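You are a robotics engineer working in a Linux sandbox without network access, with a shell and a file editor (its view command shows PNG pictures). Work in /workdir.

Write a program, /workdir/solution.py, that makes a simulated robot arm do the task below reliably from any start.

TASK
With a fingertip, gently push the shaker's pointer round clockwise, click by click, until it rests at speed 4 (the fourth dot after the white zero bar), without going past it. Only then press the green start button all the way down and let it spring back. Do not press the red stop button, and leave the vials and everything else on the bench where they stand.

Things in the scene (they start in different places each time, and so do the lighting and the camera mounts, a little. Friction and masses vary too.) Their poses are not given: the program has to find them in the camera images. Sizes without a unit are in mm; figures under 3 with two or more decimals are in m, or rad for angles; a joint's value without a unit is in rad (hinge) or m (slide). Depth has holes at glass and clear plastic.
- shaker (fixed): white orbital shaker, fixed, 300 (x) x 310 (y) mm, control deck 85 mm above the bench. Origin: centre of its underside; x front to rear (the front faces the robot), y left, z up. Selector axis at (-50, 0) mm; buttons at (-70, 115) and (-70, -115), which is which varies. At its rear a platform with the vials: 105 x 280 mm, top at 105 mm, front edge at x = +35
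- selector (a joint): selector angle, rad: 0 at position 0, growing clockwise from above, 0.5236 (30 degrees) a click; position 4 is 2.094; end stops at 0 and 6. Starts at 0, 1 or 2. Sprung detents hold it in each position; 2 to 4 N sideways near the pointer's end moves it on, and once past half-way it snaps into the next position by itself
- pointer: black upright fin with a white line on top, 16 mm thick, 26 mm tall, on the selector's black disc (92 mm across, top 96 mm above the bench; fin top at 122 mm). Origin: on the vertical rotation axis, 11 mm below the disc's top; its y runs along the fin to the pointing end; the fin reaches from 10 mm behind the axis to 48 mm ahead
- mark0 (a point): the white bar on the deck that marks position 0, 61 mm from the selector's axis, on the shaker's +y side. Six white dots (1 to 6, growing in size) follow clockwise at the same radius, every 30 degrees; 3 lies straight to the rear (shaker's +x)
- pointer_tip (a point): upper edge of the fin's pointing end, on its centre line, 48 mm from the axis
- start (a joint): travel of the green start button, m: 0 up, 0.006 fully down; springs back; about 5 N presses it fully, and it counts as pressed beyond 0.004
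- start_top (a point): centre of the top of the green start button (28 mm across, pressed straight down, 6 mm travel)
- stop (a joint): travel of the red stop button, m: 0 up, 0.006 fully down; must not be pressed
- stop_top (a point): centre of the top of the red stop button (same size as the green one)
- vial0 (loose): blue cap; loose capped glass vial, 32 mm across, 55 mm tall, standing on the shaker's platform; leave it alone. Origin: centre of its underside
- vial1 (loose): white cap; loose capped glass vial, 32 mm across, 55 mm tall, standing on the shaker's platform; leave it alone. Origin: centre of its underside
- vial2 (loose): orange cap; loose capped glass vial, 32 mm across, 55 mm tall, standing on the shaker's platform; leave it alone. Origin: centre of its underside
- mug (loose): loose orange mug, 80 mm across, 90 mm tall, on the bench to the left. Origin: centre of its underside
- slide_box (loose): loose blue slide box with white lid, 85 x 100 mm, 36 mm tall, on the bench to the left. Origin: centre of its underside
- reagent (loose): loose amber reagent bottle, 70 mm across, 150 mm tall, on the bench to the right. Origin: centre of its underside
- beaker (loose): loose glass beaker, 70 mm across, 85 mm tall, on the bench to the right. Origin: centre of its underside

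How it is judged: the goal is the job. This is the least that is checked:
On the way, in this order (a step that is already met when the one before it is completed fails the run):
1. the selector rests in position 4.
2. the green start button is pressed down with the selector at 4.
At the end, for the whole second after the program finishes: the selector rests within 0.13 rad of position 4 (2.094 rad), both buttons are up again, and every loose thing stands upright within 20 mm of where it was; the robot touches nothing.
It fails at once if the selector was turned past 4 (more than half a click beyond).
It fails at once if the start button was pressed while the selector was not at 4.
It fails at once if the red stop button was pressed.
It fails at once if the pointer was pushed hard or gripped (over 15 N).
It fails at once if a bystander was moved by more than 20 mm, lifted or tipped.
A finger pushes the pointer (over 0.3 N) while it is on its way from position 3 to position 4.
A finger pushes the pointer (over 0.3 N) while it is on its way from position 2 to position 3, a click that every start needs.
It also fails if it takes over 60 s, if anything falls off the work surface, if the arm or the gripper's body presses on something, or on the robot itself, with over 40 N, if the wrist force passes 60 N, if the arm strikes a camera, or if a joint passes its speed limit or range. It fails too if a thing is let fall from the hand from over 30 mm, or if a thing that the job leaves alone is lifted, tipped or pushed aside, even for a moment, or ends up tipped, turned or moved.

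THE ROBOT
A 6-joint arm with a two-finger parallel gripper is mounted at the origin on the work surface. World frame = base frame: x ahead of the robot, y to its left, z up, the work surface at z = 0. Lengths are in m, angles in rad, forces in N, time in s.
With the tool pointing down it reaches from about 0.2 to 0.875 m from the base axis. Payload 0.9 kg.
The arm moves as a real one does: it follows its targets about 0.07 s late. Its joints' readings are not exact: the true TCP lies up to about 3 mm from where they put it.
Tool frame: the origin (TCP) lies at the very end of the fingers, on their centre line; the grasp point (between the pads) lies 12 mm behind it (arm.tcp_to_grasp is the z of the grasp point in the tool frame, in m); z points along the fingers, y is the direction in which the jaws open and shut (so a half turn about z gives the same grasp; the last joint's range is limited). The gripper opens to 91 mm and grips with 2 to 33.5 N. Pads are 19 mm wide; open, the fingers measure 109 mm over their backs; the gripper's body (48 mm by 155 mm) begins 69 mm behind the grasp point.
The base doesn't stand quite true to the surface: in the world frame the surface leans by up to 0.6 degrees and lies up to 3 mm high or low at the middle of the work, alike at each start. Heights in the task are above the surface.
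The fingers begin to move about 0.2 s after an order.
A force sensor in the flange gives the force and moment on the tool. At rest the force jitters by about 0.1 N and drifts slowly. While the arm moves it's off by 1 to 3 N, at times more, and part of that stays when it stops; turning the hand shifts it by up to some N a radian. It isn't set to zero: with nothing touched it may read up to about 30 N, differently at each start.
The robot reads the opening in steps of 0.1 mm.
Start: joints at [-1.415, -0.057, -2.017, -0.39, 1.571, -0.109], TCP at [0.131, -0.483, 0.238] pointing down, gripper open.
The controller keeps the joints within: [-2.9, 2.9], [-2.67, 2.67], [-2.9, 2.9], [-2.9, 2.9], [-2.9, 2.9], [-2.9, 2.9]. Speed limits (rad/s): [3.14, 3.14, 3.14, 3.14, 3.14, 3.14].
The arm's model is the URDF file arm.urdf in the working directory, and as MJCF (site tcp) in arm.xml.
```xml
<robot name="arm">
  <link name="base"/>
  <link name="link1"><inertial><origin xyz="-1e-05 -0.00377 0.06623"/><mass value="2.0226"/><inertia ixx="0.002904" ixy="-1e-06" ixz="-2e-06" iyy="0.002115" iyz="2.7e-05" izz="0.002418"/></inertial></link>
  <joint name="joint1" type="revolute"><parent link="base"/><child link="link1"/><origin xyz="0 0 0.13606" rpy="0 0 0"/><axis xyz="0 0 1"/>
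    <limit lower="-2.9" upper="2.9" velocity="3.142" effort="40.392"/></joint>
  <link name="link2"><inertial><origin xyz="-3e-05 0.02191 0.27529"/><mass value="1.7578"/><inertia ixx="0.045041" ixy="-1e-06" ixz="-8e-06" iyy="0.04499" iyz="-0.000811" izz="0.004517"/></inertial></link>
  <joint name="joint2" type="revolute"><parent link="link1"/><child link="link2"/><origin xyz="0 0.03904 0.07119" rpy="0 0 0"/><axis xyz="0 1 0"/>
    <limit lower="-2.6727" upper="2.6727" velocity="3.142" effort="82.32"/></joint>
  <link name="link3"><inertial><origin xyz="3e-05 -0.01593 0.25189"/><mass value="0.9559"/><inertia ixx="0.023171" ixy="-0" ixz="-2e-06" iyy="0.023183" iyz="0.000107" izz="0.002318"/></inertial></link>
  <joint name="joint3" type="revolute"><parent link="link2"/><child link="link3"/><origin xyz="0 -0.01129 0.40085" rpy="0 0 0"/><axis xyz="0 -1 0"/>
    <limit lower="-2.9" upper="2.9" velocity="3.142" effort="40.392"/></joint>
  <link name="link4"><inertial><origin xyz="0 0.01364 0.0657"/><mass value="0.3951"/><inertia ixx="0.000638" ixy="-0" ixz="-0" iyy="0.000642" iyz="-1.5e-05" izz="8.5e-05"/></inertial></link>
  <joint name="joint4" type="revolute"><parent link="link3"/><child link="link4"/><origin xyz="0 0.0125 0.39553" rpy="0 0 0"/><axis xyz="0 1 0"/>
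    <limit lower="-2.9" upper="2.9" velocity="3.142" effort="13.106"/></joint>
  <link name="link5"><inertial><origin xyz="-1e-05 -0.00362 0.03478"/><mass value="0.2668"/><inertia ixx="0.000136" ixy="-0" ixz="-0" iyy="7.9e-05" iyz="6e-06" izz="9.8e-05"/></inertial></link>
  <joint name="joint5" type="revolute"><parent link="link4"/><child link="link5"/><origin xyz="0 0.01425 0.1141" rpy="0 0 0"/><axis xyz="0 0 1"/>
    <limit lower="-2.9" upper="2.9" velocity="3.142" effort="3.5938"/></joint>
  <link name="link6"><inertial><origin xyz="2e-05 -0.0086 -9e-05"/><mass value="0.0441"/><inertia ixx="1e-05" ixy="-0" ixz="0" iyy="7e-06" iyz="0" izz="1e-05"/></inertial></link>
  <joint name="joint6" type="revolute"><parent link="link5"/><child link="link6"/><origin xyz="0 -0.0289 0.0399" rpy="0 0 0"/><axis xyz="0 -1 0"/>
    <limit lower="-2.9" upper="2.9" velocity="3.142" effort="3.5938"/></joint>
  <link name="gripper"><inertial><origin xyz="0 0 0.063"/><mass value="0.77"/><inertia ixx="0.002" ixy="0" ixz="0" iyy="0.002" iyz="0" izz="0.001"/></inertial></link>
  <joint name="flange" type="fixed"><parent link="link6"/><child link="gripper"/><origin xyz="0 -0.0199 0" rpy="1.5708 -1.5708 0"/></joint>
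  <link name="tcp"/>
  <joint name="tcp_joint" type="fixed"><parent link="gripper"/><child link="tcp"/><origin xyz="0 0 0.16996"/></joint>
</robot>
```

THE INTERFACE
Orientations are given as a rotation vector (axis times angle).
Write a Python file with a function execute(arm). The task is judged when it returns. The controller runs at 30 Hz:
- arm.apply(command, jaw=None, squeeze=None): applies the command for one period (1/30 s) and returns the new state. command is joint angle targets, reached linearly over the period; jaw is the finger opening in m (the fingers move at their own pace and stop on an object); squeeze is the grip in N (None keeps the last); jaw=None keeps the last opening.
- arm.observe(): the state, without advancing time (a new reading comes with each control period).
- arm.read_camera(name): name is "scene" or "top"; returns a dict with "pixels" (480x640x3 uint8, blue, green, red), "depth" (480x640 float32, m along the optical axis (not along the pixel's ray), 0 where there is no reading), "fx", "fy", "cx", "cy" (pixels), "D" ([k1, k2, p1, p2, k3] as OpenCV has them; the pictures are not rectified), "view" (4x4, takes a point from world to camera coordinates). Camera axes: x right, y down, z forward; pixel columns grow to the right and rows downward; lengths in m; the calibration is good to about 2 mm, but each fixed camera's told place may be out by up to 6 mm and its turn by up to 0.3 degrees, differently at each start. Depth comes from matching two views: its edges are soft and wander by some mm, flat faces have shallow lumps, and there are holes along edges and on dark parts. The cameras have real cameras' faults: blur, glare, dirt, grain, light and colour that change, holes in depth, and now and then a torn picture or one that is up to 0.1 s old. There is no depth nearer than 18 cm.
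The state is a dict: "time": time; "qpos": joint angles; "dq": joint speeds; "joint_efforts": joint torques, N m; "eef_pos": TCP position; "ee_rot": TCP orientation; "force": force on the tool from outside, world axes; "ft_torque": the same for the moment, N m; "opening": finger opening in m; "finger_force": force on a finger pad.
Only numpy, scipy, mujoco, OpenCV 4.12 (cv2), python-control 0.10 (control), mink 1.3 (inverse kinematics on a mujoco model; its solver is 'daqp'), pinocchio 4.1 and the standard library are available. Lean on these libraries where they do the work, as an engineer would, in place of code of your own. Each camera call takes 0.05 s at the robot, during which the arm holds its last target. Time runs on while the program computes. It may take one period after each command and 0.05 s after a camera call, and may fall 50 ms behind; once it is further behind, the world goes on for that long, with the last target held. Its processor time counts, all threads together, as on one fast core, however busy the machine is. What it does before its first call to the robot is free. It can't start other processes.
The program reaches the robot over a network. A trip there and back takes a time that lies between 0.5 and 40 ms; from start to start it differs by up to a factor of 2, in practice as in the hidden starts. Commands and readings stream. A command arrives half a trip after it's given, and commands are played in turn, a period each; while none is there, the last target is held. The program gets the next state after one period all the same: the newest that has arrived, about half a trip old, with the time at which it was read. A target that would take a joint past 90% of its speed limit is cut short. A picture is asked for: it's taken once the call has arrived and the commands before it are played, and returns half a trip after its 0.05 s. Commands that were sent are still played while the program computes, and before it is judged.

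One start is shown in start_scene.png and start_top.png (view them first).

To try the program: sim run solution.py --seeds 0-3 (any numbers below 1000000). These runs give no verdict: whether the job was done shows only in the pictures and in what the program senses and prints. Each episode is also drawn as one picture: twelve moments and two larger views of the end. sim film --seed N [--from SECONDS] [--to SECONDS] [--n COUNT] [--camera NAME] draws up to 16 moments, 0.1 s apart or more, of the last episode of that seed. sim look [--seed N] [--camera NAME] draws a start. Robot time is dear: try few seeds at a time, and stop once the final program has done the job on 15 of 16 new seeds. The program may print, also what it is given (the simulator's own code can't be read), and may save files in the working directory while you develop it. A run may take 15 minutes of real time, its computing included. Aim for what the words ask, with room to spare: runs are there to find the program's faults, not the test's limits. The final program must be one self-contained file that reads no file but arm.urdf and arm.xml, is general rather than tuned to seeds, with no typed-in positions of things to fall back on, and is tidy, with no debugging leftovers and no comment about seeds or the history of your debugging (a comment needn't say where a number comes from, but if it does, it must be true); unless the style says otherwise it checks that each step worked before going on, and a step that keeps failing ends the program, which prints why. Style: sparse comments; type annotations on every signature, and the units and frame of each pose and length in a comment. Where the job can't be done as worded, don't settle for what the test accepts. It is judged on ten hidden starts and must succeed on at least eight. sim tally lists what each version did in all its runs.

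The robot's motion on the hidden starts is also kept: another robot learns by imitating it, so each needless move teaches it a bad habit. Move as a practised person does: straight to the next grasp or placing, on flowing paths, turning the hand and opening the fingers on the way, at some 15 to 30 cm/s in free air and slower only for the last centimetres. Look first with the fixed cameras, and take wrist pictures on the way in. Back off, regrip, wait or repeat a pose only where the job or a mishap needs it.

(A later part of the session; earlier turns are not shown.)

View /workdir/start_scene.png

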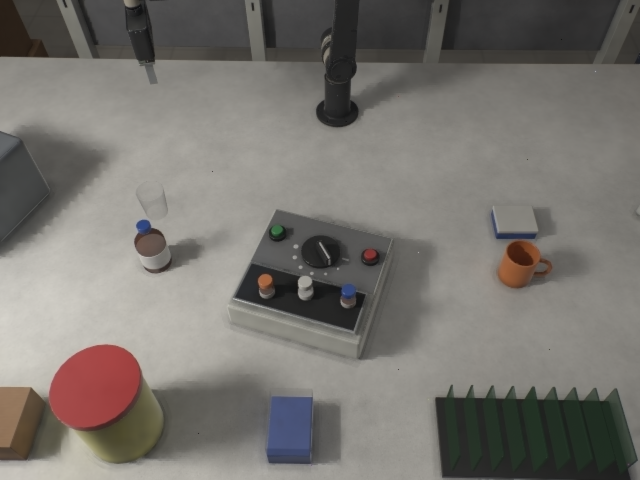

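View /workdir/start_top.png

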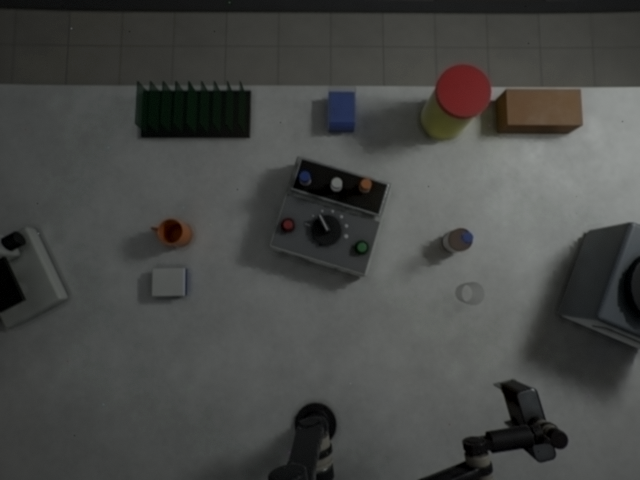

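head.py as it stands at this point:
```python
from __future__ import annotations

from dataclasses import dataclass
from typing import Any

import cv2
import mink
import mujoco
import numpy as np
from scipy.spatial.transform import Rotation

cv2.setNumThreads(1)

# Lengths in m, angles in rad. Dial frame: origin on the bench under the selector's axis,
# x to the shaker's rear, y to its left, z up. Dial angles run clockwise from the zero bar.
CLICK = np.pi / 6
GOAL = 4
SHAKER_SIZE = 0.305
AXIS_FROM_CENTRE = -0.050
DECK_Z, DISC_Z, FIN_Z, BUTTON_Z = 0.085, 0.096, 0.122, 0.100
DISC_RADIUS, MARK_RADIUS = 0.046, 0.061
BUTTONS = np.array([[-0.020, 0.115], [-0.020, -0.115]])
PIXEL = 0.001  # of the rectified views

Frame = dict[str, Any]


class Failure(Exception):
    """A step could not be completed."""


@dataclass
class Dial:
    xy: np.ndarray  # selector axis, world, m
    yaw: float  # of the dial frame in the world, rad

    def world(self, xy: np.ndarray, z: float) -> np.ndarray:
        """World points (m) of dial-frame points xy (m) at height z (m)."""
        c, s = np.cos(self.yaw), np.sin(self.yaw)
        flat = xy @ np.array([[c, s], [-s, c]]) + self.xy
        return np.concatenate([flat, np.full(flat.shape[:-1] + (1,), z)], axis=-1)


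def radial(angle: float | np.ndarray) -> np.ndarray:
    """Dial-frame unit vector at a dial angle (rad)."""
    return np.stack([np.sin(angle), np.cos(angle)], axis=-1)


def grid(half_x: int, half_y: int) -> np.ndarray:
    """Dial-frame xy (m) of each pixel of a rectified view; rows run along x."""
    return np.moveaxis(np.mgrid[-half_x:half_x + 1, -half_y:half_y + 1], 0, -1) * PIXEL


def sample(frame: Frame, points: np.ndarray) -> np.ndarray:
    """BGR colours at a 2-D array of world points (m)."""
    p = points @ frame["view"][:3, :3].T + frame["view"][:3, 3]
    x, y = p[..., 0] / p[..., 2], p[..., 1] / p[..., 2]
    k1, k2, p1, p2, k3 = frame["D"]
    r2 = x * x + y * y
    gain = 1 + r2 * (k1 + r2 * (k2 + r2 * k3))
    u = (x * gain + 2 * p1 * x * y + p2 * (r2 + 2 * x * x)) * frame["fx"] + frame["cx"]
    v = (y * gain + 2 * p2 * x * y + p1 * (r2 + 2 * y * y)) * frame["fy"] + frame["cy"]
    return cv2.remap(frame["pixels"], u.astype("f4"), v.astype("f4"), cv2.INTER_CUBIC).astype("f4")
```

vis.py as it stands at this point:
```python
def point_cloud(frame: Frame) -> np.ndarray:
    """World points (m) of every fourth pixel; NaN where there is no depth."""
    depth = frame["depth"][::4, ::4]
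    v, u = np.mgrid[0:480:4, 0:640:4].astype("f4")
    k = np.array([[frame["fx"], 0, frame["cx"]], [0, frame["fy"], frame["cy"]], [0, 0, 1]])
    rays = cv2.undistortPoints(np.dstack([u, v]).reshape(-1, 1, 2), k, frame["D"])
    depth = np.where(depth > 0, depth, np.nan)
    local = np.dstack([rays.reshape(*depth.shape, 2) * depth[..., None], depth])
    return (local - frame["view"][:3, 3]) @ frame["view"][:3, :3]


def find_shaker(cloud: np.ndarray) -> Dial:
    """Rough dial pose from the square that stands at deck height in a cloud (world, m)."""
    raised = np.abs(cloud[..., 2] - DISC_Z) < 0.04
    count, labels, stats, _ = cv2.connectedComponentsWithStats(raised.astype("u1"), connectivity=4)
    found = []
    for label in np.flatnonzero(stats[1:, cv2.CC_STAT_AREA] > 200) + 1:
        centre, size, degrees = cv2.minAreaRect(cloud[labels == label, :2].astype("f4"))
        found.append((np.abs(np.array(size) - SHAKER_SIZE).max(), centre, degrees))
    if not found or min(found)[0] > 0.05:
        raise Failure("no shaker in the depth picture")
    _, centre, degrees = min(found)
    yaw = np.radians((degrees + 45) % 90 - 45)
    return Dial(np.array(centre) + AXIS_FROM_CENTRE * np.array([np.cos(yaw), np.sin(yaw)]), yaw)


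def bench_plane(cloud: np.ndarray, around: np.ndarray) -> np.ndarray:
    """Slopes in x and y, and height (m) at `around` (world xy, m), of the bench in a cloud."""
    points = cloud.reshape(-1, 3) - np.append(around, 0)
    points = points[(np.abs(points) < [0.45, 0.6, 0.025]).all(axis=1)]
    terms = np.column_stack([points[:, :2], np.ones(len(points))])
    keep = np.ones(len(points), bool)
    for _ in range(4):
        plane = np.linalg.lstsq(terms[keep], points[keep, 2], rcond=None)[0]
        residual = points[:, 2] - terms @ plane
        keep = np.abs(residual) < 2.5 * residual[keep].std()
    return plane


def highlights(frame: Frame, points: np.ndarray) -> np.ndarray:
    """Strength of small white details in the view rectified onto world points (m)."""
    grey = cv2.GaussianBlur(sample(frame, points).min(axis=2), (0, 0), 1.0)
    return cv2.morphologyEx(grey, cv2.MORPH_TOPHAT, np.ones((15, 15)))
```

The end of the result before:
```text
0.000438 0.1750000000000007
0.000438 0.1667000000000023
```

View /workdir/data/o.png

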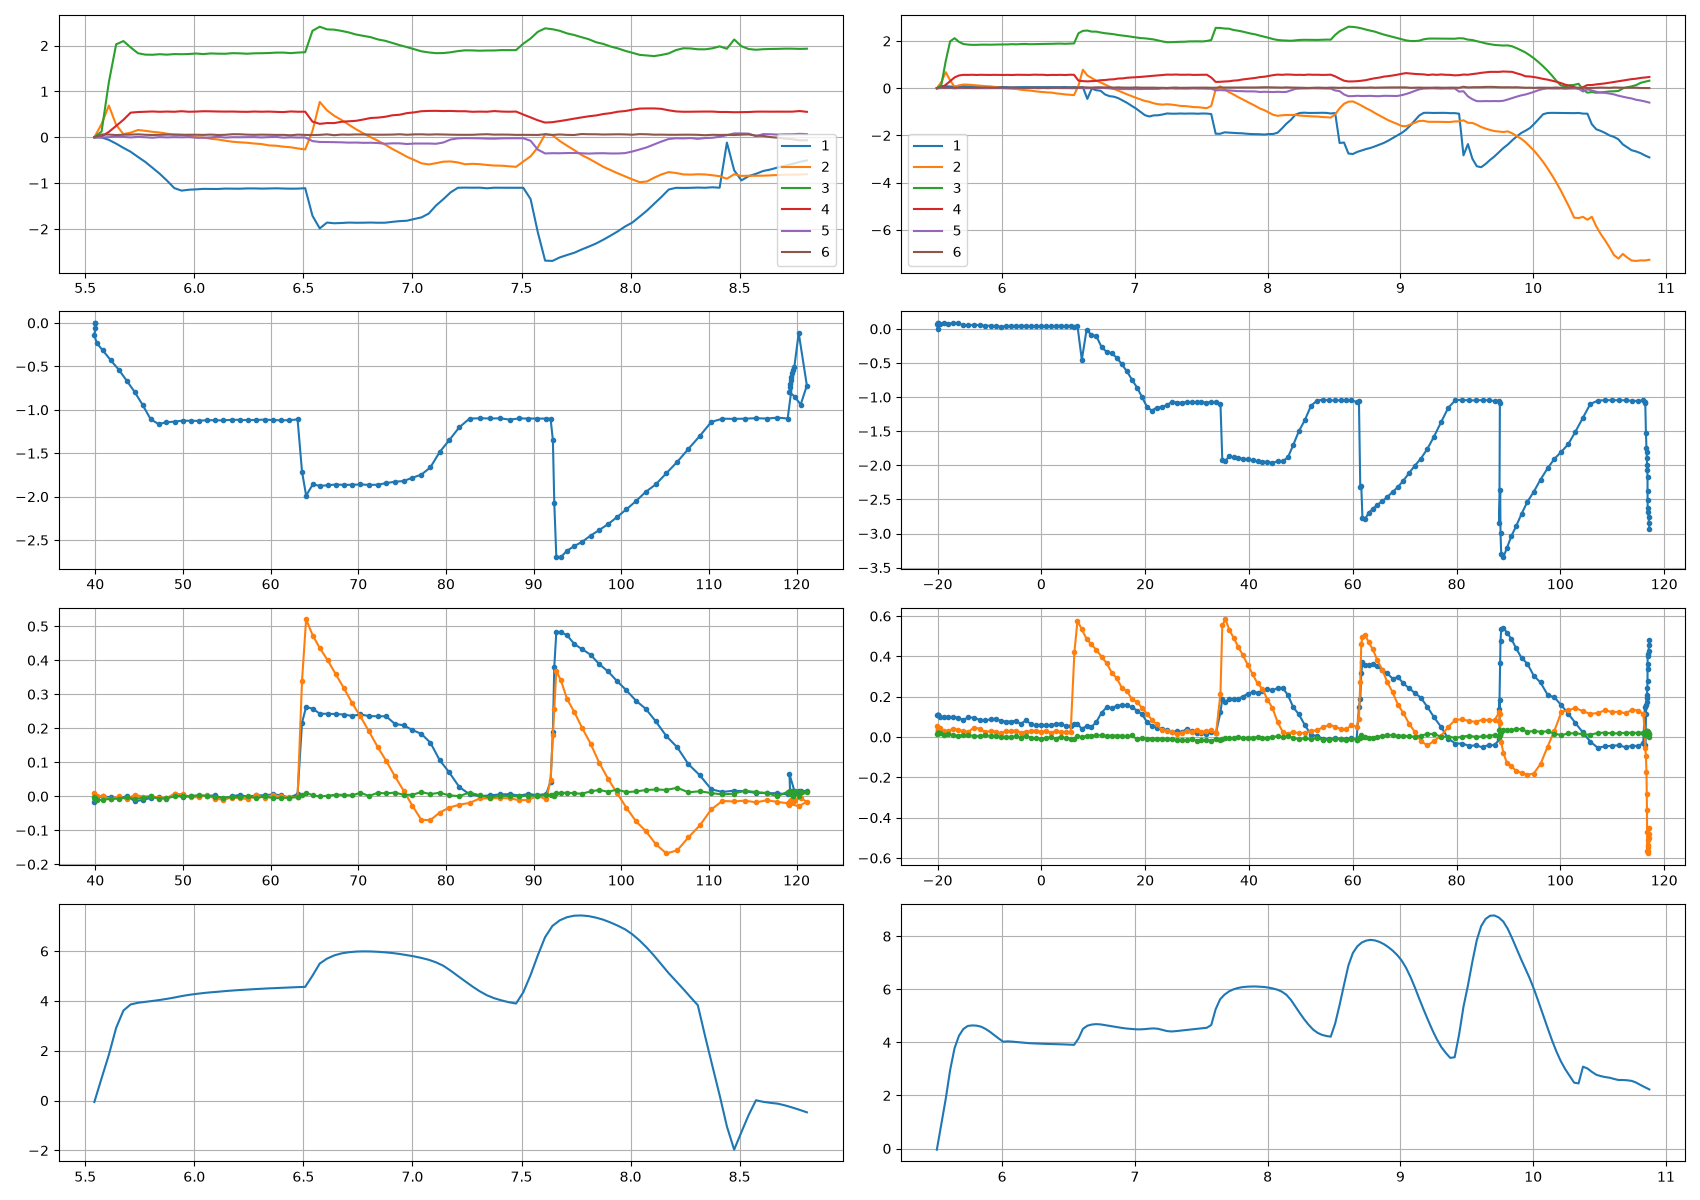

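```bash
cd /workdir; cat > solution.py <<'E'
"""Click the shaker's selector round to speed 4 with a fingertip, then press the green button.

Lengths are in m, angles in rad, forces in N, times in s.
Dial frame: origin on the bench under the selector's axis, x to the shaker's rear, y to its left,
z up. Dial angles run clockwise from the zero bar (the dial frame's +y).
A pose is [x, y, z, yaw] of the downward-pointing TCP in the world frame.
"""
from __future__ import annotations

from dataclasses import dataclass
from typing import Any

import cv2
import mink
import mujoco
import numpy as np
from scipy.interpolate import BPoly
from scipy.spatial.transform import Rotation

Frame = dict[str, Any]

DT = 1 / 30
TRIES = 3

# The shaker (m; dial frame).
SHAKER_SIZE = 0.305
AXIS_FROM_CENTRE = -0.050
DECK_Z, DISC_Z, BUTTON_Z, FIN_Z = 0.085, 0.096, 0.103, 0.122
MARK_RADIUS = 0.061
FIN_HALF_THICKNESS = 0.008
BUTTONS = np.array([[-0.020, 0.115], [-0.020, -0.115]])
BUTTON_TRAVEL = 0.006
CLICK = np.pi / 6  # rad
GOAL = 4

# The shut fingers (m; tool frame).
TIP_HALF_WIDTH, TIP_HALF_THICKNESS = 0.0095, 0.009
FLANGE_TO_CONTACT = 0.16

# Pushing the pointer.
PUSH_RADIUS, PUSH_Z = 0.039, 0.107  # m, dial frame
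RUN_UP = 0.38  # rad behind the pointer where the finger comes down
FOLLOW_THROUGH = 0.39  # rad from meeting the pointer: past half-way, short of the next position
PUSH_RATE = 0.6  # rad/s
TOUCH_FORCE, RELEASE_FORCE, JAM_FORCE = 1.0, 0.5, 9.0

# Pressing the button.
HOVER_Z = BUTTON_Z + 0.014  # m, dial frame
PRESS_SPEED = 0.03  # m/s
BOTTOM_FORCE = 8.0

# Free motion.
SPEED, ACCELERATION = 0.28, 0.7  # m/s, m/s^2
CLEAR_Z = FIN_Z + 0.008  # m, dial frame; below it the finger only moves up or down near the fin
CRASH_FORCE = 28.0

# Rectified views.
PIXEL = 0.001  # m
RING_PIXELS, SEARCH_PIXELS = 72, 26
MIN_MARK_MATCH, MIN_LINE_CONTRAST = 0.5, 15.0
CAMERA_AGREEMENT = 0.018  # m


class Failure(Exception):
    """A step could not be completed."""


@dataclass
class Dial:
    xy: np.ndarray  # selector axis, world, m
    yaw: float  # of the dial frame in the world, rad
    z: float = 0.0  # bench height, world, m

    def world(self, xy: np.ndarray, z: float) -> np.ndarray:
        """World points (m) of dial-frame points xy (m) at height z (m)."""
        c, s = np.cos(self.yaw), np.sin(self.yaw)
        flat = xy @ np.array([[c, s], [-s, c]]) + self.xy
        return np.concatenate([flat, np.full(flat.shape[:-1] + (1,), self.z + z)], axis=-1)

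    def angle_of(self, point: np.ndarray) -> float:
        """Dial angle (rad) of a world point (m)."""
        dx, dy = point[:2] - self.xy
        return np.pi / 2 + self.yaw - np.arctan2(dy, dx)


@dataclass
class Survey:
    dial: Dial  # best estimate, for the arm
    views: dict[str, Dial]  # as each camera sees it, for reading that camera's pictures
    position: int
    green: np.ndarray  # start button xy, dial frame, m


def radial(angle: float | np.ndarray) -> np.ndarray:
    """Dial-frame unit vector at a dial angle (rad)."""
    return np.stack([np.sin(angle), np.cos(angle)], axis=-1)


def grid(half: int) -> np.ndarray:
    """Dial-frame xy (m) of each pixel of a square rectified view; rows run along x."""
    return np.moveaxis(np.mgrid[-half:half + 1, -half:half + 1], 0, -1) * PIXEL


def mark_template(turn: float) -> np.ndarray:
    """Zero-mean picture of the bar and the six dots, turned anticlockwise by `turn` (rad)."""
    xy = grid(RING_PIXELS)
    ring = (np.abs(np.linalg.norm(xy, axis=-1) - MARK_RADIUS) < 0.01) & (xy[..., 0] > -0.016)
    centres = MARK_RADIUS * radial(np.arange(7) * CLICK - turn)
    sizes = np.append(0.003, np.linspace(0.0018, 0.0033, 6))  # m
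    blobs = np.exp(-((xy[ring][:, None] - centres) ** 2).sum(axis=-1) / (2 * sizes ** 2)).sum(axis=1)
    template = np.zeros(ring.shape, "f4")
    template[ring] = blobs - blobs.mean()
    return template


TEMPLATES = {turn: mark_template(turn) for turn in np.radians(np.arange(-7, 7.1, 0.5))}
MODEL = mujoco.MjModel.from_xml_path("arm.xml")


def sample(frame: Frame, points: np.ndarray) -> np.ndarray:
    """BGR colours at a 2-D array of world points (m)."""
    p = points @ frame["view"][:3, :3].T + frame["view"][:3, 3]
    x, y = p[..., 0] / p[..., 2], p[..., 1] / p[..., 2]
    k1, k2, p1, p2, k3 = frame["D"]
    r2 = x * x + y * y
    gain = 1 + r2 * (k1 + r2 * (k2 + r2 * k3))
    u = (x * gain + 2 * p1 * x * y + p2 * (r2 + 2 * x * x)) * frame["fx"] + frame["cx"]
    v = (y * gain + 2 * p2 * x * y + p1 * (r2 + 2 * y * y)) * frame["fy"] + frame["cy"]
    return cv2.remap(frame["pixels"], u.astype("f4"), v.astype("f4"), cv2.INTER_CUBIC).astype("f4")


def highlights(frame: Frame, points: np.ndarray) -> np.ndarray:
    """Strength of small white details in the view rectified onto world points (m)."""
    grey = cv2.GaussianBlur(sample(frame, points).min(axis=2), (0, 0), 1.0)
    return cv2.morphologyEx(grey, cv2.MORPH_TOPHAT, np.ones((15, 15)))


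def point_cloud(frame: Frame) -> np.ndarray:
    """World points (m) of every fourth pixel; NaN where there is no depth."""
    depth = frame["depth"][::4, ::4]
    depth = np.where(depth > 0, depth, np.nan)
    v, u = 4 * np.indices(depth.shape, "f4")
    k = np.array([[frame["fx"], 0, frame["cx"]], [0, frame["fy"], frame["cy"]], [0, 0, 1]])
    rays = cv2.undistortPoints(np.dstack([u, v]).reshape(-1, 1, 2), k, frame["D"])
    local = np.dstack([rays.reshape(*depth.shape, 2) * depth[..., None], depth])
    return (local - frame["view"][:3, 3]) @ frame["view"][:3, :3]


def find_shaker(cloud: np.ndarray) -> Dial:
    """Rough dial pose from the square that stands at deck height in a cloud (world, m)."""
    raised = (np.abs(cloud[..., 2] - DISC_Z) < 0.04).astype("u1")
    _, labels, stats, _ = cv2.connectedComponentsWithStats(raised, connectivity=4)
    found = []
    for label in np.flatnonzero(stats[1:, cv2.CC_STAT_AREA] > 200) + 1:
        centre, size, degrees = cv2.minAreaRect(cloud[labels == label, :2].astype("f4"))
        found.append((np.abs(np.array(size) - SHAKER_SIZE).max(), centre, degrees))
    if not found or min(found)[0] > 0.05:
        raise Failure("no shaker in the depth picture")
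    _, centre, degrees = min(found)
    yaw = np.radians((degrees + 45) % 90 - 45)  # its front faces the robot
    return Dial(np.array(centre) + AXIS_FROM_CENTRE * np.array([np.cos(yaw), np.sin(yaw)]), yaw)


def bench_height(cloud: np.ndarray, xy: np.ndarray) -> float:
    """Height (world, m) at xy (world, m) of the plane fitted to the bench in a cloud."""
    points = cloud.reshape(-1, 3) - np.append(xy, 0)
    points = points[(np.abs(points) < [0.45, 0.6, 0.025]).all(axis=1)]
    if len(points) < 500:
        raise Failure("no bench in the depth picture")
    terms = np.column_stack([points[:, :2], np.ones(len(points))])
    keep = np.ones(len(points), bool)
    for _ in range(3):
        plane = np.linalg.lstsq(terms[keep], points[keep, 2], rcond=None)[0]
        residual = points[:, 2] - terms @ plane
        keep = np.abs(residual) < 2.5 * residual[keep].std()
    return plane[2]


def fit_marks(frame: Frame, rough: Dial) -> tuple[Dial, float]:
    """Dial pose refined on the white marks, and the match's correlation."""
    view = highlights(frame, rough.world(grid(RING_PIXELS + SEARCH_PIXELS), DECK_Z))
    view = np.sqrt(view + 4)  # lets marks in shadow count too
    peaks = {turn: cv2.minMaxLoc(cv2.matchTemplate(view, template, cv2.TM_CCORR))
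             for turn, template in TEMPLATES.items()}
    turn = max(peaks, key=lambda t: peaks[t][1])
    column, row = peaks[turn][3]
    template = TEMPLATES[turn]
    patch = view[row:row + len(template), column:column + len(template)]
    match = np.corrcoef(patch[template != 0], template[template != 0])[0, 1]
    shift = (np.array([row, column]) - SEARCH_PIXELS) * PIXEL
    return Dial(rough.world(shift, 0)[:2], rough.yaw + turn, rough.z), match


def read_pointer(frame: Frame, dial: Dial) -> int | None:
    """The position that the fin's white line points at, or None if it is unclear."""
    half = 60
    view = highlights(frame, dial.world(grid(half), FIN_Z))
    angles = np.radians(np.arange(-15, 196))
    rays = (radial(angles)[:, None] * np.arange(8, 42)[:, None] + half).astype("f4")
    contrast = np.percentile(cv2.remap(view, rays[..., 1], rays[..., 0], cv2.INTER_LINEAR), 30, axis=1)
    clicks = angles[contrast.argmax()] / CLICK
    if contrast.max() < MIN_LINE_CONTRAST or abs(clicks - round(clicks)) > 0.3:
        return None
    return round(clicks)


def greenness(frame: Frame, dial: Dial) -> np.ndarray:
    """For each button, from -1 (pure red) to 1 (pure green)."""
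    colours = np.array([sample(frame, dial.world(xy + grid(6), BUTTON_Z)).mean(axis=(0, 1))
                        for xy in BUTTONS])
    return (colours[:, 1] - colours[:, 2]) / (colours[:, 1] + colours[:, 2] + 1)


def interpret(frames: dict[str, Frame]) -> Survey:
    clouds = {name: point_cloud(frame) for name, frame in frames.items()}
    rough = find_shaker(clouds["top"])
    views = {}
    for name, frame in frames.items():
        view, match = fit_marks(frame, Dial(rough.xy, rough.yaw, bench_height(clouds[name], rough.xy)))
        if match > MIN_MARK_MATCH:
            views[name] = view
    if not views:
        raise Failure("the dial's marks can't be made out")
    centres = np.array([view.xy for view in views.values()])
    if np.linalg.norm(np.ptp(centres, axis=0)) > CAMERA_AGREEMENT:
        raise Failure("the cameras disagree on where the dial is")
    positions = {read_pointer(frames[name], view) for name, view in views.items()} - {None}
    if len(positions) != 1:
        raise Failure("the pointer can't be read")
    green = np.mean([greenness(frames[name], view) for name, view in views.items()], axis=0)
    if np.ptp(green) < 0.15:
        raise Failure("the buttons can't be told apart")
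    # The arm keeps to the nominal bench height, which is truer than the cameras' depth.
    dial = Dial(centres.mean(axis=0), np.mean([view.yaw for view in views.values()]))
    return Survey(dial, views, positions.pop(), BUTTONS[green.argmax()])


def survey(arm: Any) -> Survey:
    for _ in range(2 * TRIES):
        try:
            return interpret({name: arm.read_camera(name) for name in ("top", "scene")})
        except Failure as failure:
            reason = failure
    raise reason


def check_pointer(arm: Any, views: dict[str, Dial]) -> int:
    """The selector's position, from the scene camera if possible: the arm can hide it from above."""
    for name in sorted(views, key=lambda n: n != "scene") * TRIES:
        position = read_pointer(arm.read_camera(name), views[name])
        if position is not None:
            return position
    raise Failure("the pointer can't be read after pushing it")


def curve(*controls: np.ndarray) -> np.ndarray:
    """Poses (world; m, rad) along the Bezier curve with these control poses, less the first."""
    return BPoly(np.array(controls)[:, None], [0, 1])(np.linspace(0, 1, 81)[1:])


def at_height(pose: np.ndarray, z: float) -> np.ndarray:
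    """The pose (world; m, rad) moved to height z (world, m)."""
    return np.array([pose[0], pose[1], z, pose[3]])


class Hand:
    """Streams poses of the shut, downward-pointing gripper to the arm."""

    def __init__(self, arm: Any) -> None:
        self.arm = arm
        self.state = arm.observe()
        self.configuration = mink.Configuration(MODEL, self.state["qpos"])
        self.task = mink.FrameTask("tcp", "site", position_cost=1.0, orientation_cost=0.3)
        self.tare = self.state["force"].copy()
        x_axis = Rotation.from_rotvec(self.state["ee_rot"]).apply([1, 0, 0])
        self.pose = np.append(self.state["eef_pos"], np.arctan2(x_axis[1], x_axis[0]))  # world; m, rad

    def step(self, pose: np.ndarray) -> None:
        """Command a pose (world; m, rad) for one period."""
        rotation = mink.SO3.from_z_radians(pose[3]) @ mink.SO3.from_x_radians(np.pi)
        self.task.set_target(mink.SE3.from_rotation_and_translation(rotation, pose[:3]))
        for _ in range(2):
            velocity = mink.solve_ik(self.configuration, [self.task], DT, "daqp", damping=1e-8)
            self.configuration.integrate_inplace(velocity, DT)
        self.state = self.arm.apply(self.configuration.q, jaw=0.0, squeeze=10.0)
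        self.pose = pose

    def glide(self, *legs: np.ndarray, end_speed: float = 0.0, guarded: bool = True) -> None:
        """Follow legs of poses (world; m, rad) in one movement, ending at end_speed (m/s)."""
        path = np.vstack([self.pose, *legs])
        steps = np.diff(path[:, :3], axis=0)
        lengths = np.linalg.norm(steps, axis=1) + 1e-9
        bends = np.linalg.norm(np.diff(steps / lengths[:, None], axis=0), axis=1) / lengths[1:]
        limits = np.r_[0.0, np.minimum(SPEED ** 2, ACCELERATION / (bends + 1e-9)), end_speed ** 2]
        distance = np.r_[0.0, np.cumsum(lengths)]
        speeds = np.sqrt((limits + 2 * ACCELERATION * np.abs(distance[:, None] - distance)).min(axis=1))
        times = np.r_[0.0, np.cumsum(2 * lengths / (speeds[:-1] + speeds[1:]))]
        for t in np.linspace(0, times[-1], int(np.ceil(times[-1] / DT)) + 1)[1:]:
            self.step(np.array([np.interp(t, times, column) for column in path.T]))
            if guarded and np.linalg.norm(self.state["force"] - self.tare) > CRASH_FORCE:
                raise Failure("the hand ran into something")

    def rise(self, z: float, guarded: bool = True) -> None:
        """Go straight up to height z (world, m)."""
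        self.glide(curve(self.pose, at_height(self.pose, z)), guarded=guarded)

    def side_force(self) -> np.ndarray:
        """Horizontal force on the fingertip (world, N, not zeroed), from the quieter moment reading."""
        moment = self.state["ft_torque"]
        return np.array([-moment[1], moment[0]]) / FLANGE_TO_CONTACT


def push_pose(dial: Dial, angle: float, z: float = PUSH_Z) -> np.ndarray:
    """Pose (world; m, rad) with one fingertip's corner on the fin at a dial angle (rad), at z (m)."""
    heading = 1.2 + 0.55 * angle  # dial angle of the tool's x axis; the same corner leads throughout
    corner = PUSH_RADIUS * radial(angle) - FIN_HALF_THICKNESS * radial(angle + np.pi / 2)
    centre = corner - TIP_HALF_WIDTH * radial(heading) - TIP_HALF_THICKNESS * radial(heading + np.pi / 2)
    return np.append(dial.world(centre, z), dial.yaw + np.pi / 2 - heading)


def reach_pointer(hand: Hand, dial: Dial, position: int) -> float:
    """Come down behind the pointer, curving into the push. Returns the dial angle reached (rad)."""
    angle = position * CLICK - RUN_UP
    lead_in = angle + 0.1
    gate, low = push_pose(dial, angle, CLEAR_Z), push_pose(dial, angle)
    top = max(hand.pose[2], CLEAR_Z + 0.05)
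    hand.glide(curve(hand.pose, at_height(hand.pose, top) / 2 + at_height(gate, top) / 2,
                     at_height(gate, top), gate),
               curve(gate, low, low, push_pose(dial, lead_in)),
               end_speed=PUSH_RATE * PUSH_RADIUS)
    if hand.state["opening"] > 0.004:
        raise Failure("the fingers did not shut")
    return lead_in


def push_pointer(hand: Hand, dial: Dial, angle: float) -> None:
    """Push on from a dial angle (rad), feeling each click, and stop once the last has snapped in."""
    offset = 0.0  # rad, where the pointer is felt less where it was seen
    baseline = hand.side_force()
    touching = False
    waited = 0.0
    while waited < 0.3:
        left = (GOAL - 1) * CLICK + offset + FOLLOW_THROUGH - angle
        if left > 0.003:
            angle += min(PUSH_RATE * DT, left / 2)
        elif touching:
            waited += DT
        else:
            return
        hand.step(push_pose(dial, angle))
        force = hand.side_force() - baseline
        resistance = -force @ (dial.world(radial(angle + np.pi / 2), 0)[:2] - dial.xy)
        if np.linalg.norm(force) > JAM_FORCE:
            hand.glide(curve(hand.pose, push_pose(dial, angle - 0.15)))
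            raise Failure("the pointer is too stiff to push gently")
        if touching:
            touching = resistance > RELEASE_FORCE
        elif resistance > TOUCH_FORCE:
            touching = True
            felt = angle + dial.angle_of(hand.state["eef_pos"]) - dial.angle_of(hand.pose)
            position = round((felt - offset) / CLICK)
            if position >= GOAL:
                return
            offset = felt - position * CLICK
            print(f"pushing on from position {position}, felt {np.degrees(offset):+.1f} deg from where it was seen")
        else:
            baseline = baseline + 0.15 * force


def reach_button(hand: Hand, dial: Dial, button: np.ndarray) -> None:
    """Lift clear of the fin and arc over to just above a button (xy, dial frame, m)."""
    hover = np.append(dial.world(button, HOVER_Z), hand.pose[3])
    clear, top = at_height(hand.pose, CLEAR_Z), CLEAR_Z + 0.025
    hand.glide(curve(hand.pose, clear),
               curve(clear, at_height(clear, top), at_height(hover, top), hover))


def press_button(hand: Hand) -> float:
    """Press straight down to the hard stop. Returns the springy travel felt before it (m)."""
    heights, forces = [], []  # world z, m; upward force, N
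    load = 0.0
    while load < BOTTOM_FORCE:
        if hand.pose[2] < BUTTON_Z - BUTTON_TRAVEL - 0.008:
            return 0.0
        speed = PRESS_SPEED * np.clip(1 - load / 6, 0.2, 1)
        hand.step(at_height(hand.pose, hand.pose[2] - speed * DT))
        heights.append(hand.state["eef_pos"][2])
        forces.append(hand.state["force"][2])
        load = forces[-1] - np.median(forces[:9])
    free = np.flatnonzero(np.array(forces) - np.median(forces[:9]) < TOUCH_FORCE)
    return heights[free[-1]] - heights[-1]


def set_speed(hand: Hand, seen: Survey) -> None:
    """Bring the selector to the goal; ends with the finger above the green button."""
    position = seen.position
    if position >= GOAL:
        raise Failure(f"the selector starts at {position}, not before {GOAL}")
    for _ in range(TRIES):
        push_pointer(hand, seen.dial, reach_pointer(hand, seen.dial, position))
        reach_button(hand, seen.dial, seen.green)
        position = check_pointer(hand.arm, seen.views)
        if position == GOAL:
            return
        if position > GOAL:
            break
        print(f"the selector stopped at {position}")
        hand.rise(CLEAR_Z + 0.015)
    raise Failure(f"the selector rests at {position}, not at {GOAL}")


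def start_shaker(hand: Hand) -> None:
    for _ in range(TRIES):
        travel = press_button(hand)
        print(f"the green button went down {travel * 1000:.1f} mm")
        if travel > 0.75 * BUTTON_TRAVEL:
            return
        hand.rise(HOVER_Z)
    raise Failure("the green button did not go all the way down")


def execute(arm: Any) -> None:
    hand = Hand(arm)
    try:
        seen = survey(arm)
        print(f"the selector starts at {seen.position}")
        set_speed(hand, seen)
        start_shaker(hand)
        print(f"done: started at speed {GOAL}")
    except Failure as failure:
        print(f"stopped: {failure}")
    if hand.pose[2] < CLEAR_Z + 0.01:
        hand.rise(CLEAR_Z + 0.025, guarded=False)
E
cat > an4.py <<'E'
import pickle,glob,time,numpy as np,solution as S
np.set_printoptions(precision=2,suppress=True,linewidth=150)
for f in sorted(glob.glob('data/cap*')):
    s,fr=pickle.load(open(f,'rb'))
    for i in range(0,8,2):
        F=dict(fr[i:i+2]);t=time.process_time();r=S.interpret(F);t=time.process_time()-t
        ro=S.find_shaker(S.point_cloud(F['top']))
        print(f[9:14],r.position,r.green[1],(ro.xy-r.dial.xy)*1e3,round(np.degrees(ro.yaw-r.dial.yaw),1),[(v.xy*1e3,round(float(np.degrees(v.yaw)),1),round(float(S.fit_marks(F[n],v)[1]),2),S.greenness(F[n],v)) for n,v in r.views.items()].__repr__().replace('array',''),round(t,3))
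E
python3 an4.py
cat > mk.sh <<'E'
cat solution.py > dev.py; cat >> dev.py <<'X'

import pickle as _p
class _Rec:
    def __init__(s,a): s.a=a;s.log=[];s.pics=[]
    def observe(s): return s.a.observe()
    def apply(s,q,**k):
        st=s.a.apply(q,**k);s.log.append((np.array(q),st));return st
    def read_camera(s,n):
        f=s.a.read_camera(n);s.pics.append((n,f));return f
_ex=execute
def execute(arm):
    r=_Rec(arm);_ex(r);r.read_camera('scene')
    tag=int(r.pics[0][1]['pixels'].astype(np.int64).sum()%100000);print('tag',tag,'pics',len(r.pics))
    _p.dump((r.log,r.pics),open(f'data/run_{tag}.pkl','wb'))
X
E
```

```text
68401 2 -0.115 [ 1.6  -4.46] -1.5 [(([518.16, -64.85]), 2.8, 0.84, ([-0.34,  0.25], dtype=float32)), (([519.09, -61.83]), 2.8, 0.88, ([-0.46,  0.19], dtype=float32))] 0.097
68401 2 -0.115 [0.43 2.51] -1.2 [(([518.21, -64.93]), 3.2, 0.85, ([-0.34,  0.26], dtype=float32)), (([519.12, -61.9 ]), 2.7, 0.88, ([-0.46,  0.19], dtype=float32))] 0.116
68401 2 -0.115 [ 7.58 -3.33] -1.5 [(([518.39, -64.63]), 2.8, 0.84, ([-0.33,  0.25], dtype=float32)), (([519.32, -61.61]), 2.8, 0.87, ([-0.46,  0.19], dtype=float32))] 0.089
68401 2 -0.115 [ 1.58 -3.47] -1.5 [(([518.19, -64.77]), 2.8, 0.84, ([-0.33,  0.25], dtype=float32)), (([519.12, -61.75]), 2.8, 0.88, ([-0.46,  0.19], dtype=float32))] 0.091
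76112 1 0.115 [1.02 3.9 ] 0.0 [(([575.43,  74.16]), -7.5, 0.83, ([ 0.32, -0.31], dtype=float32)), (([573.92,  70.32]), -7.5, 0.87, ([ 0.32, -0.45], dtype=float32))] 0.1
76112 1 0.115 [1.02 3.9 ] -0.3 [(([575.36,  73.88]), -7.6, 0.83, ([ 0.32, -0.31], dtype=float32)), (([573.84,  70.05]), -7.1, 0.86, ([ 0.31, -0.44], dtype=float32))] 0.1
76112 1 0.115 [-0.97  6.25] -2.2 [(([574.56,  74.3 ]), -7.6, 0.83, ([ 0.31, -0.31], dtype=float32)), (([573.89,  70.35]), -7.1, 0.86, ([ 0.32, -0.44], dtype=float32))] 0.091
76112 1 0.115 [3.03 3.61] -0.3 [(([575.32,  74.67]), -8.0, 0.83, ([ 0.31, -0.3 ], dtype=float32)), (([573.77,  70.84]), -7.5, 0.86, ([ 0.32, -0.43], dtype=float32))] 0.091
8026. 1 -0.115 [0.69 4.88] 0.5 [(([549.08,  96.  ]), 15.5, 0.84, ([-0.33,  0.27], dtype=float32)), (([551.56,  87.34]), 15.5, 0.86, ([-0.36,  0.16], dtype=float32))] 0.09
8026. 1 -0.115 [0.05 1.58] 1.0 [(([548.79,  95.76]), 15.5, 0.83, ([-0.31,  0.27], dtype=float32)), (([552.3 ,  87.41]), 15.5, 0.86, ([-0.36,  0.17], dtype=float32))] 0.107
8026. 1 -0.115 [-3.04  4.82] 1.5 [(([548.73,  95.98]), 15.4, 0.83, ([-0.31,  0.27], dtype=float32)), (([552.31,  87.66]), 15.4, 0.86, ([-0.36,  0.17], dtype=float32))] 0.089
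8026. 1 -0.115 [0.21 4.74] 0.3 [(([549.1 ,  95.44]), 15.4, 0.84, ([-0.31,  0.27], dtype=float32)), (([552.53,  87.05]), 15.9, 0.86, ([-0.36,  0.17], dtype=float32))] 0.088
87477 1 -0.115 [ 4.46 -0.76] 0.5 [(([567.65, -35.69]), -16.5, 0.82, ([-0.09,  0.27], dtype=float32)), (([560.64, -34.72]), -16.5, 0.87, ([-0.45,  0.28], dtype=float32))] 0.088
87477 1 -0.115 [3.14 1.63] -1.0 [(([567.71, -35.66]), -16.5, 0.82, ([-0.09,  0.27], dtype=float32)), (([560.73, -34.51]), -16.5, 0.88, ([-0.45,  0.27], dtype=float32))] 0.089
87477 1 -0.115 [ 4.17 -1.76] 0.0 [(([568.07, -35.82]), -16.6, 0.82, ([-0.09,  0.27], dtype=float32)), (([561.08, -34.78]), -16.6, 0.88, ([-0.47,  0.27], dtype=float32))] 0.09
87477 1 -0.115 [4.74 0.11] -0.5 [(([568.01, -35.83]), -16.6, 0.82, ([-0.09,  0.27], dtype=float32)), (([561.02, -34.74]), -16.6, 0.88, ([-0.45,  0.27], dtype=float32))] 0.089
90487 0 -0.115 [2.45 1.41] -0.8 [(([583.98,  13.76]), -14.7, 0.82, ([-0.37,  0.18], dtype=float32)), (([582.05,  14.28]), -14.2, 0.87, ([-0.46,  0.24], dtype=float32))] 0.091
90487 0 -0.115 [ 0.97 -0.25] 0.3 [(([584.27,  14.24]), -14.8, 0.83, ([-0.37,  0.18], dtype=float32)), (([582.33,  14.74]), -14.3, 0.87, ([-0.45,  0.24], dtype=float32))] 0.121
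90487 0 -0.115 [1.  1.8] -0.8 [(([584.44,  13.9 ]), -14.6, 0.82, ([-0.37,  0.18], dtype=float32)), (([581.55,  14.68]), -14.1, 0.86, ([-0.45,  0.24], dtype=float32))] 0.092
90487 0 -0.115 [-0.1   1.58] 0.0 [(([584.96,  14.53]), -15.2, 0.82, ([-0.37,  0.18], dtype=float32)), (([581.8 ,  14.32]), -14.2, 0.87, ([-0.45,  0.24], dtype=float32))] 0.092
93599 2 -0.115 [ 8.26 -4.1 ] 0.0 [(([539.03, -32.06]), -13.9, 0.84, ([-0.38,  0.27], dtype=float32)), (([530.28, -25.78]), -13.9, 0.87, ([-0.45,  0.13], dtype=float32))] 0.091
93599 2 -0.115 [ 7.44 -3.3 ] 0.5 [(([539.51, -31.47]), -13.8, 0.83, ([-0.39,  0.26], dtype=float32)), (([530.47, -26.25]), -13.8, 0.88, ([-0.45,  0.13], dtype=float32))] 0.092
93599 2 -0.115 [ 5.26 -3.81] 0.5 [(([539.72, -31.83]), -13.8, 0.84, ([-0.4 ,  0.27], dtype=float32)), (([530.68, -26.61]), -13.8, 0.87, ([-0.45,  0.13], dtype=float32))] 0.094
93599 2 -0.115 [ 4.23 -3.65] -0.5 [(([539.63, -31.8 ]), -13.8, 0.83, ([-0.39,  0.27], dtype=float32)), (([530.67, -26.43]), -13.8, 0.88, ([-0.45,  0.13], dtype=float32))] 0.093
```

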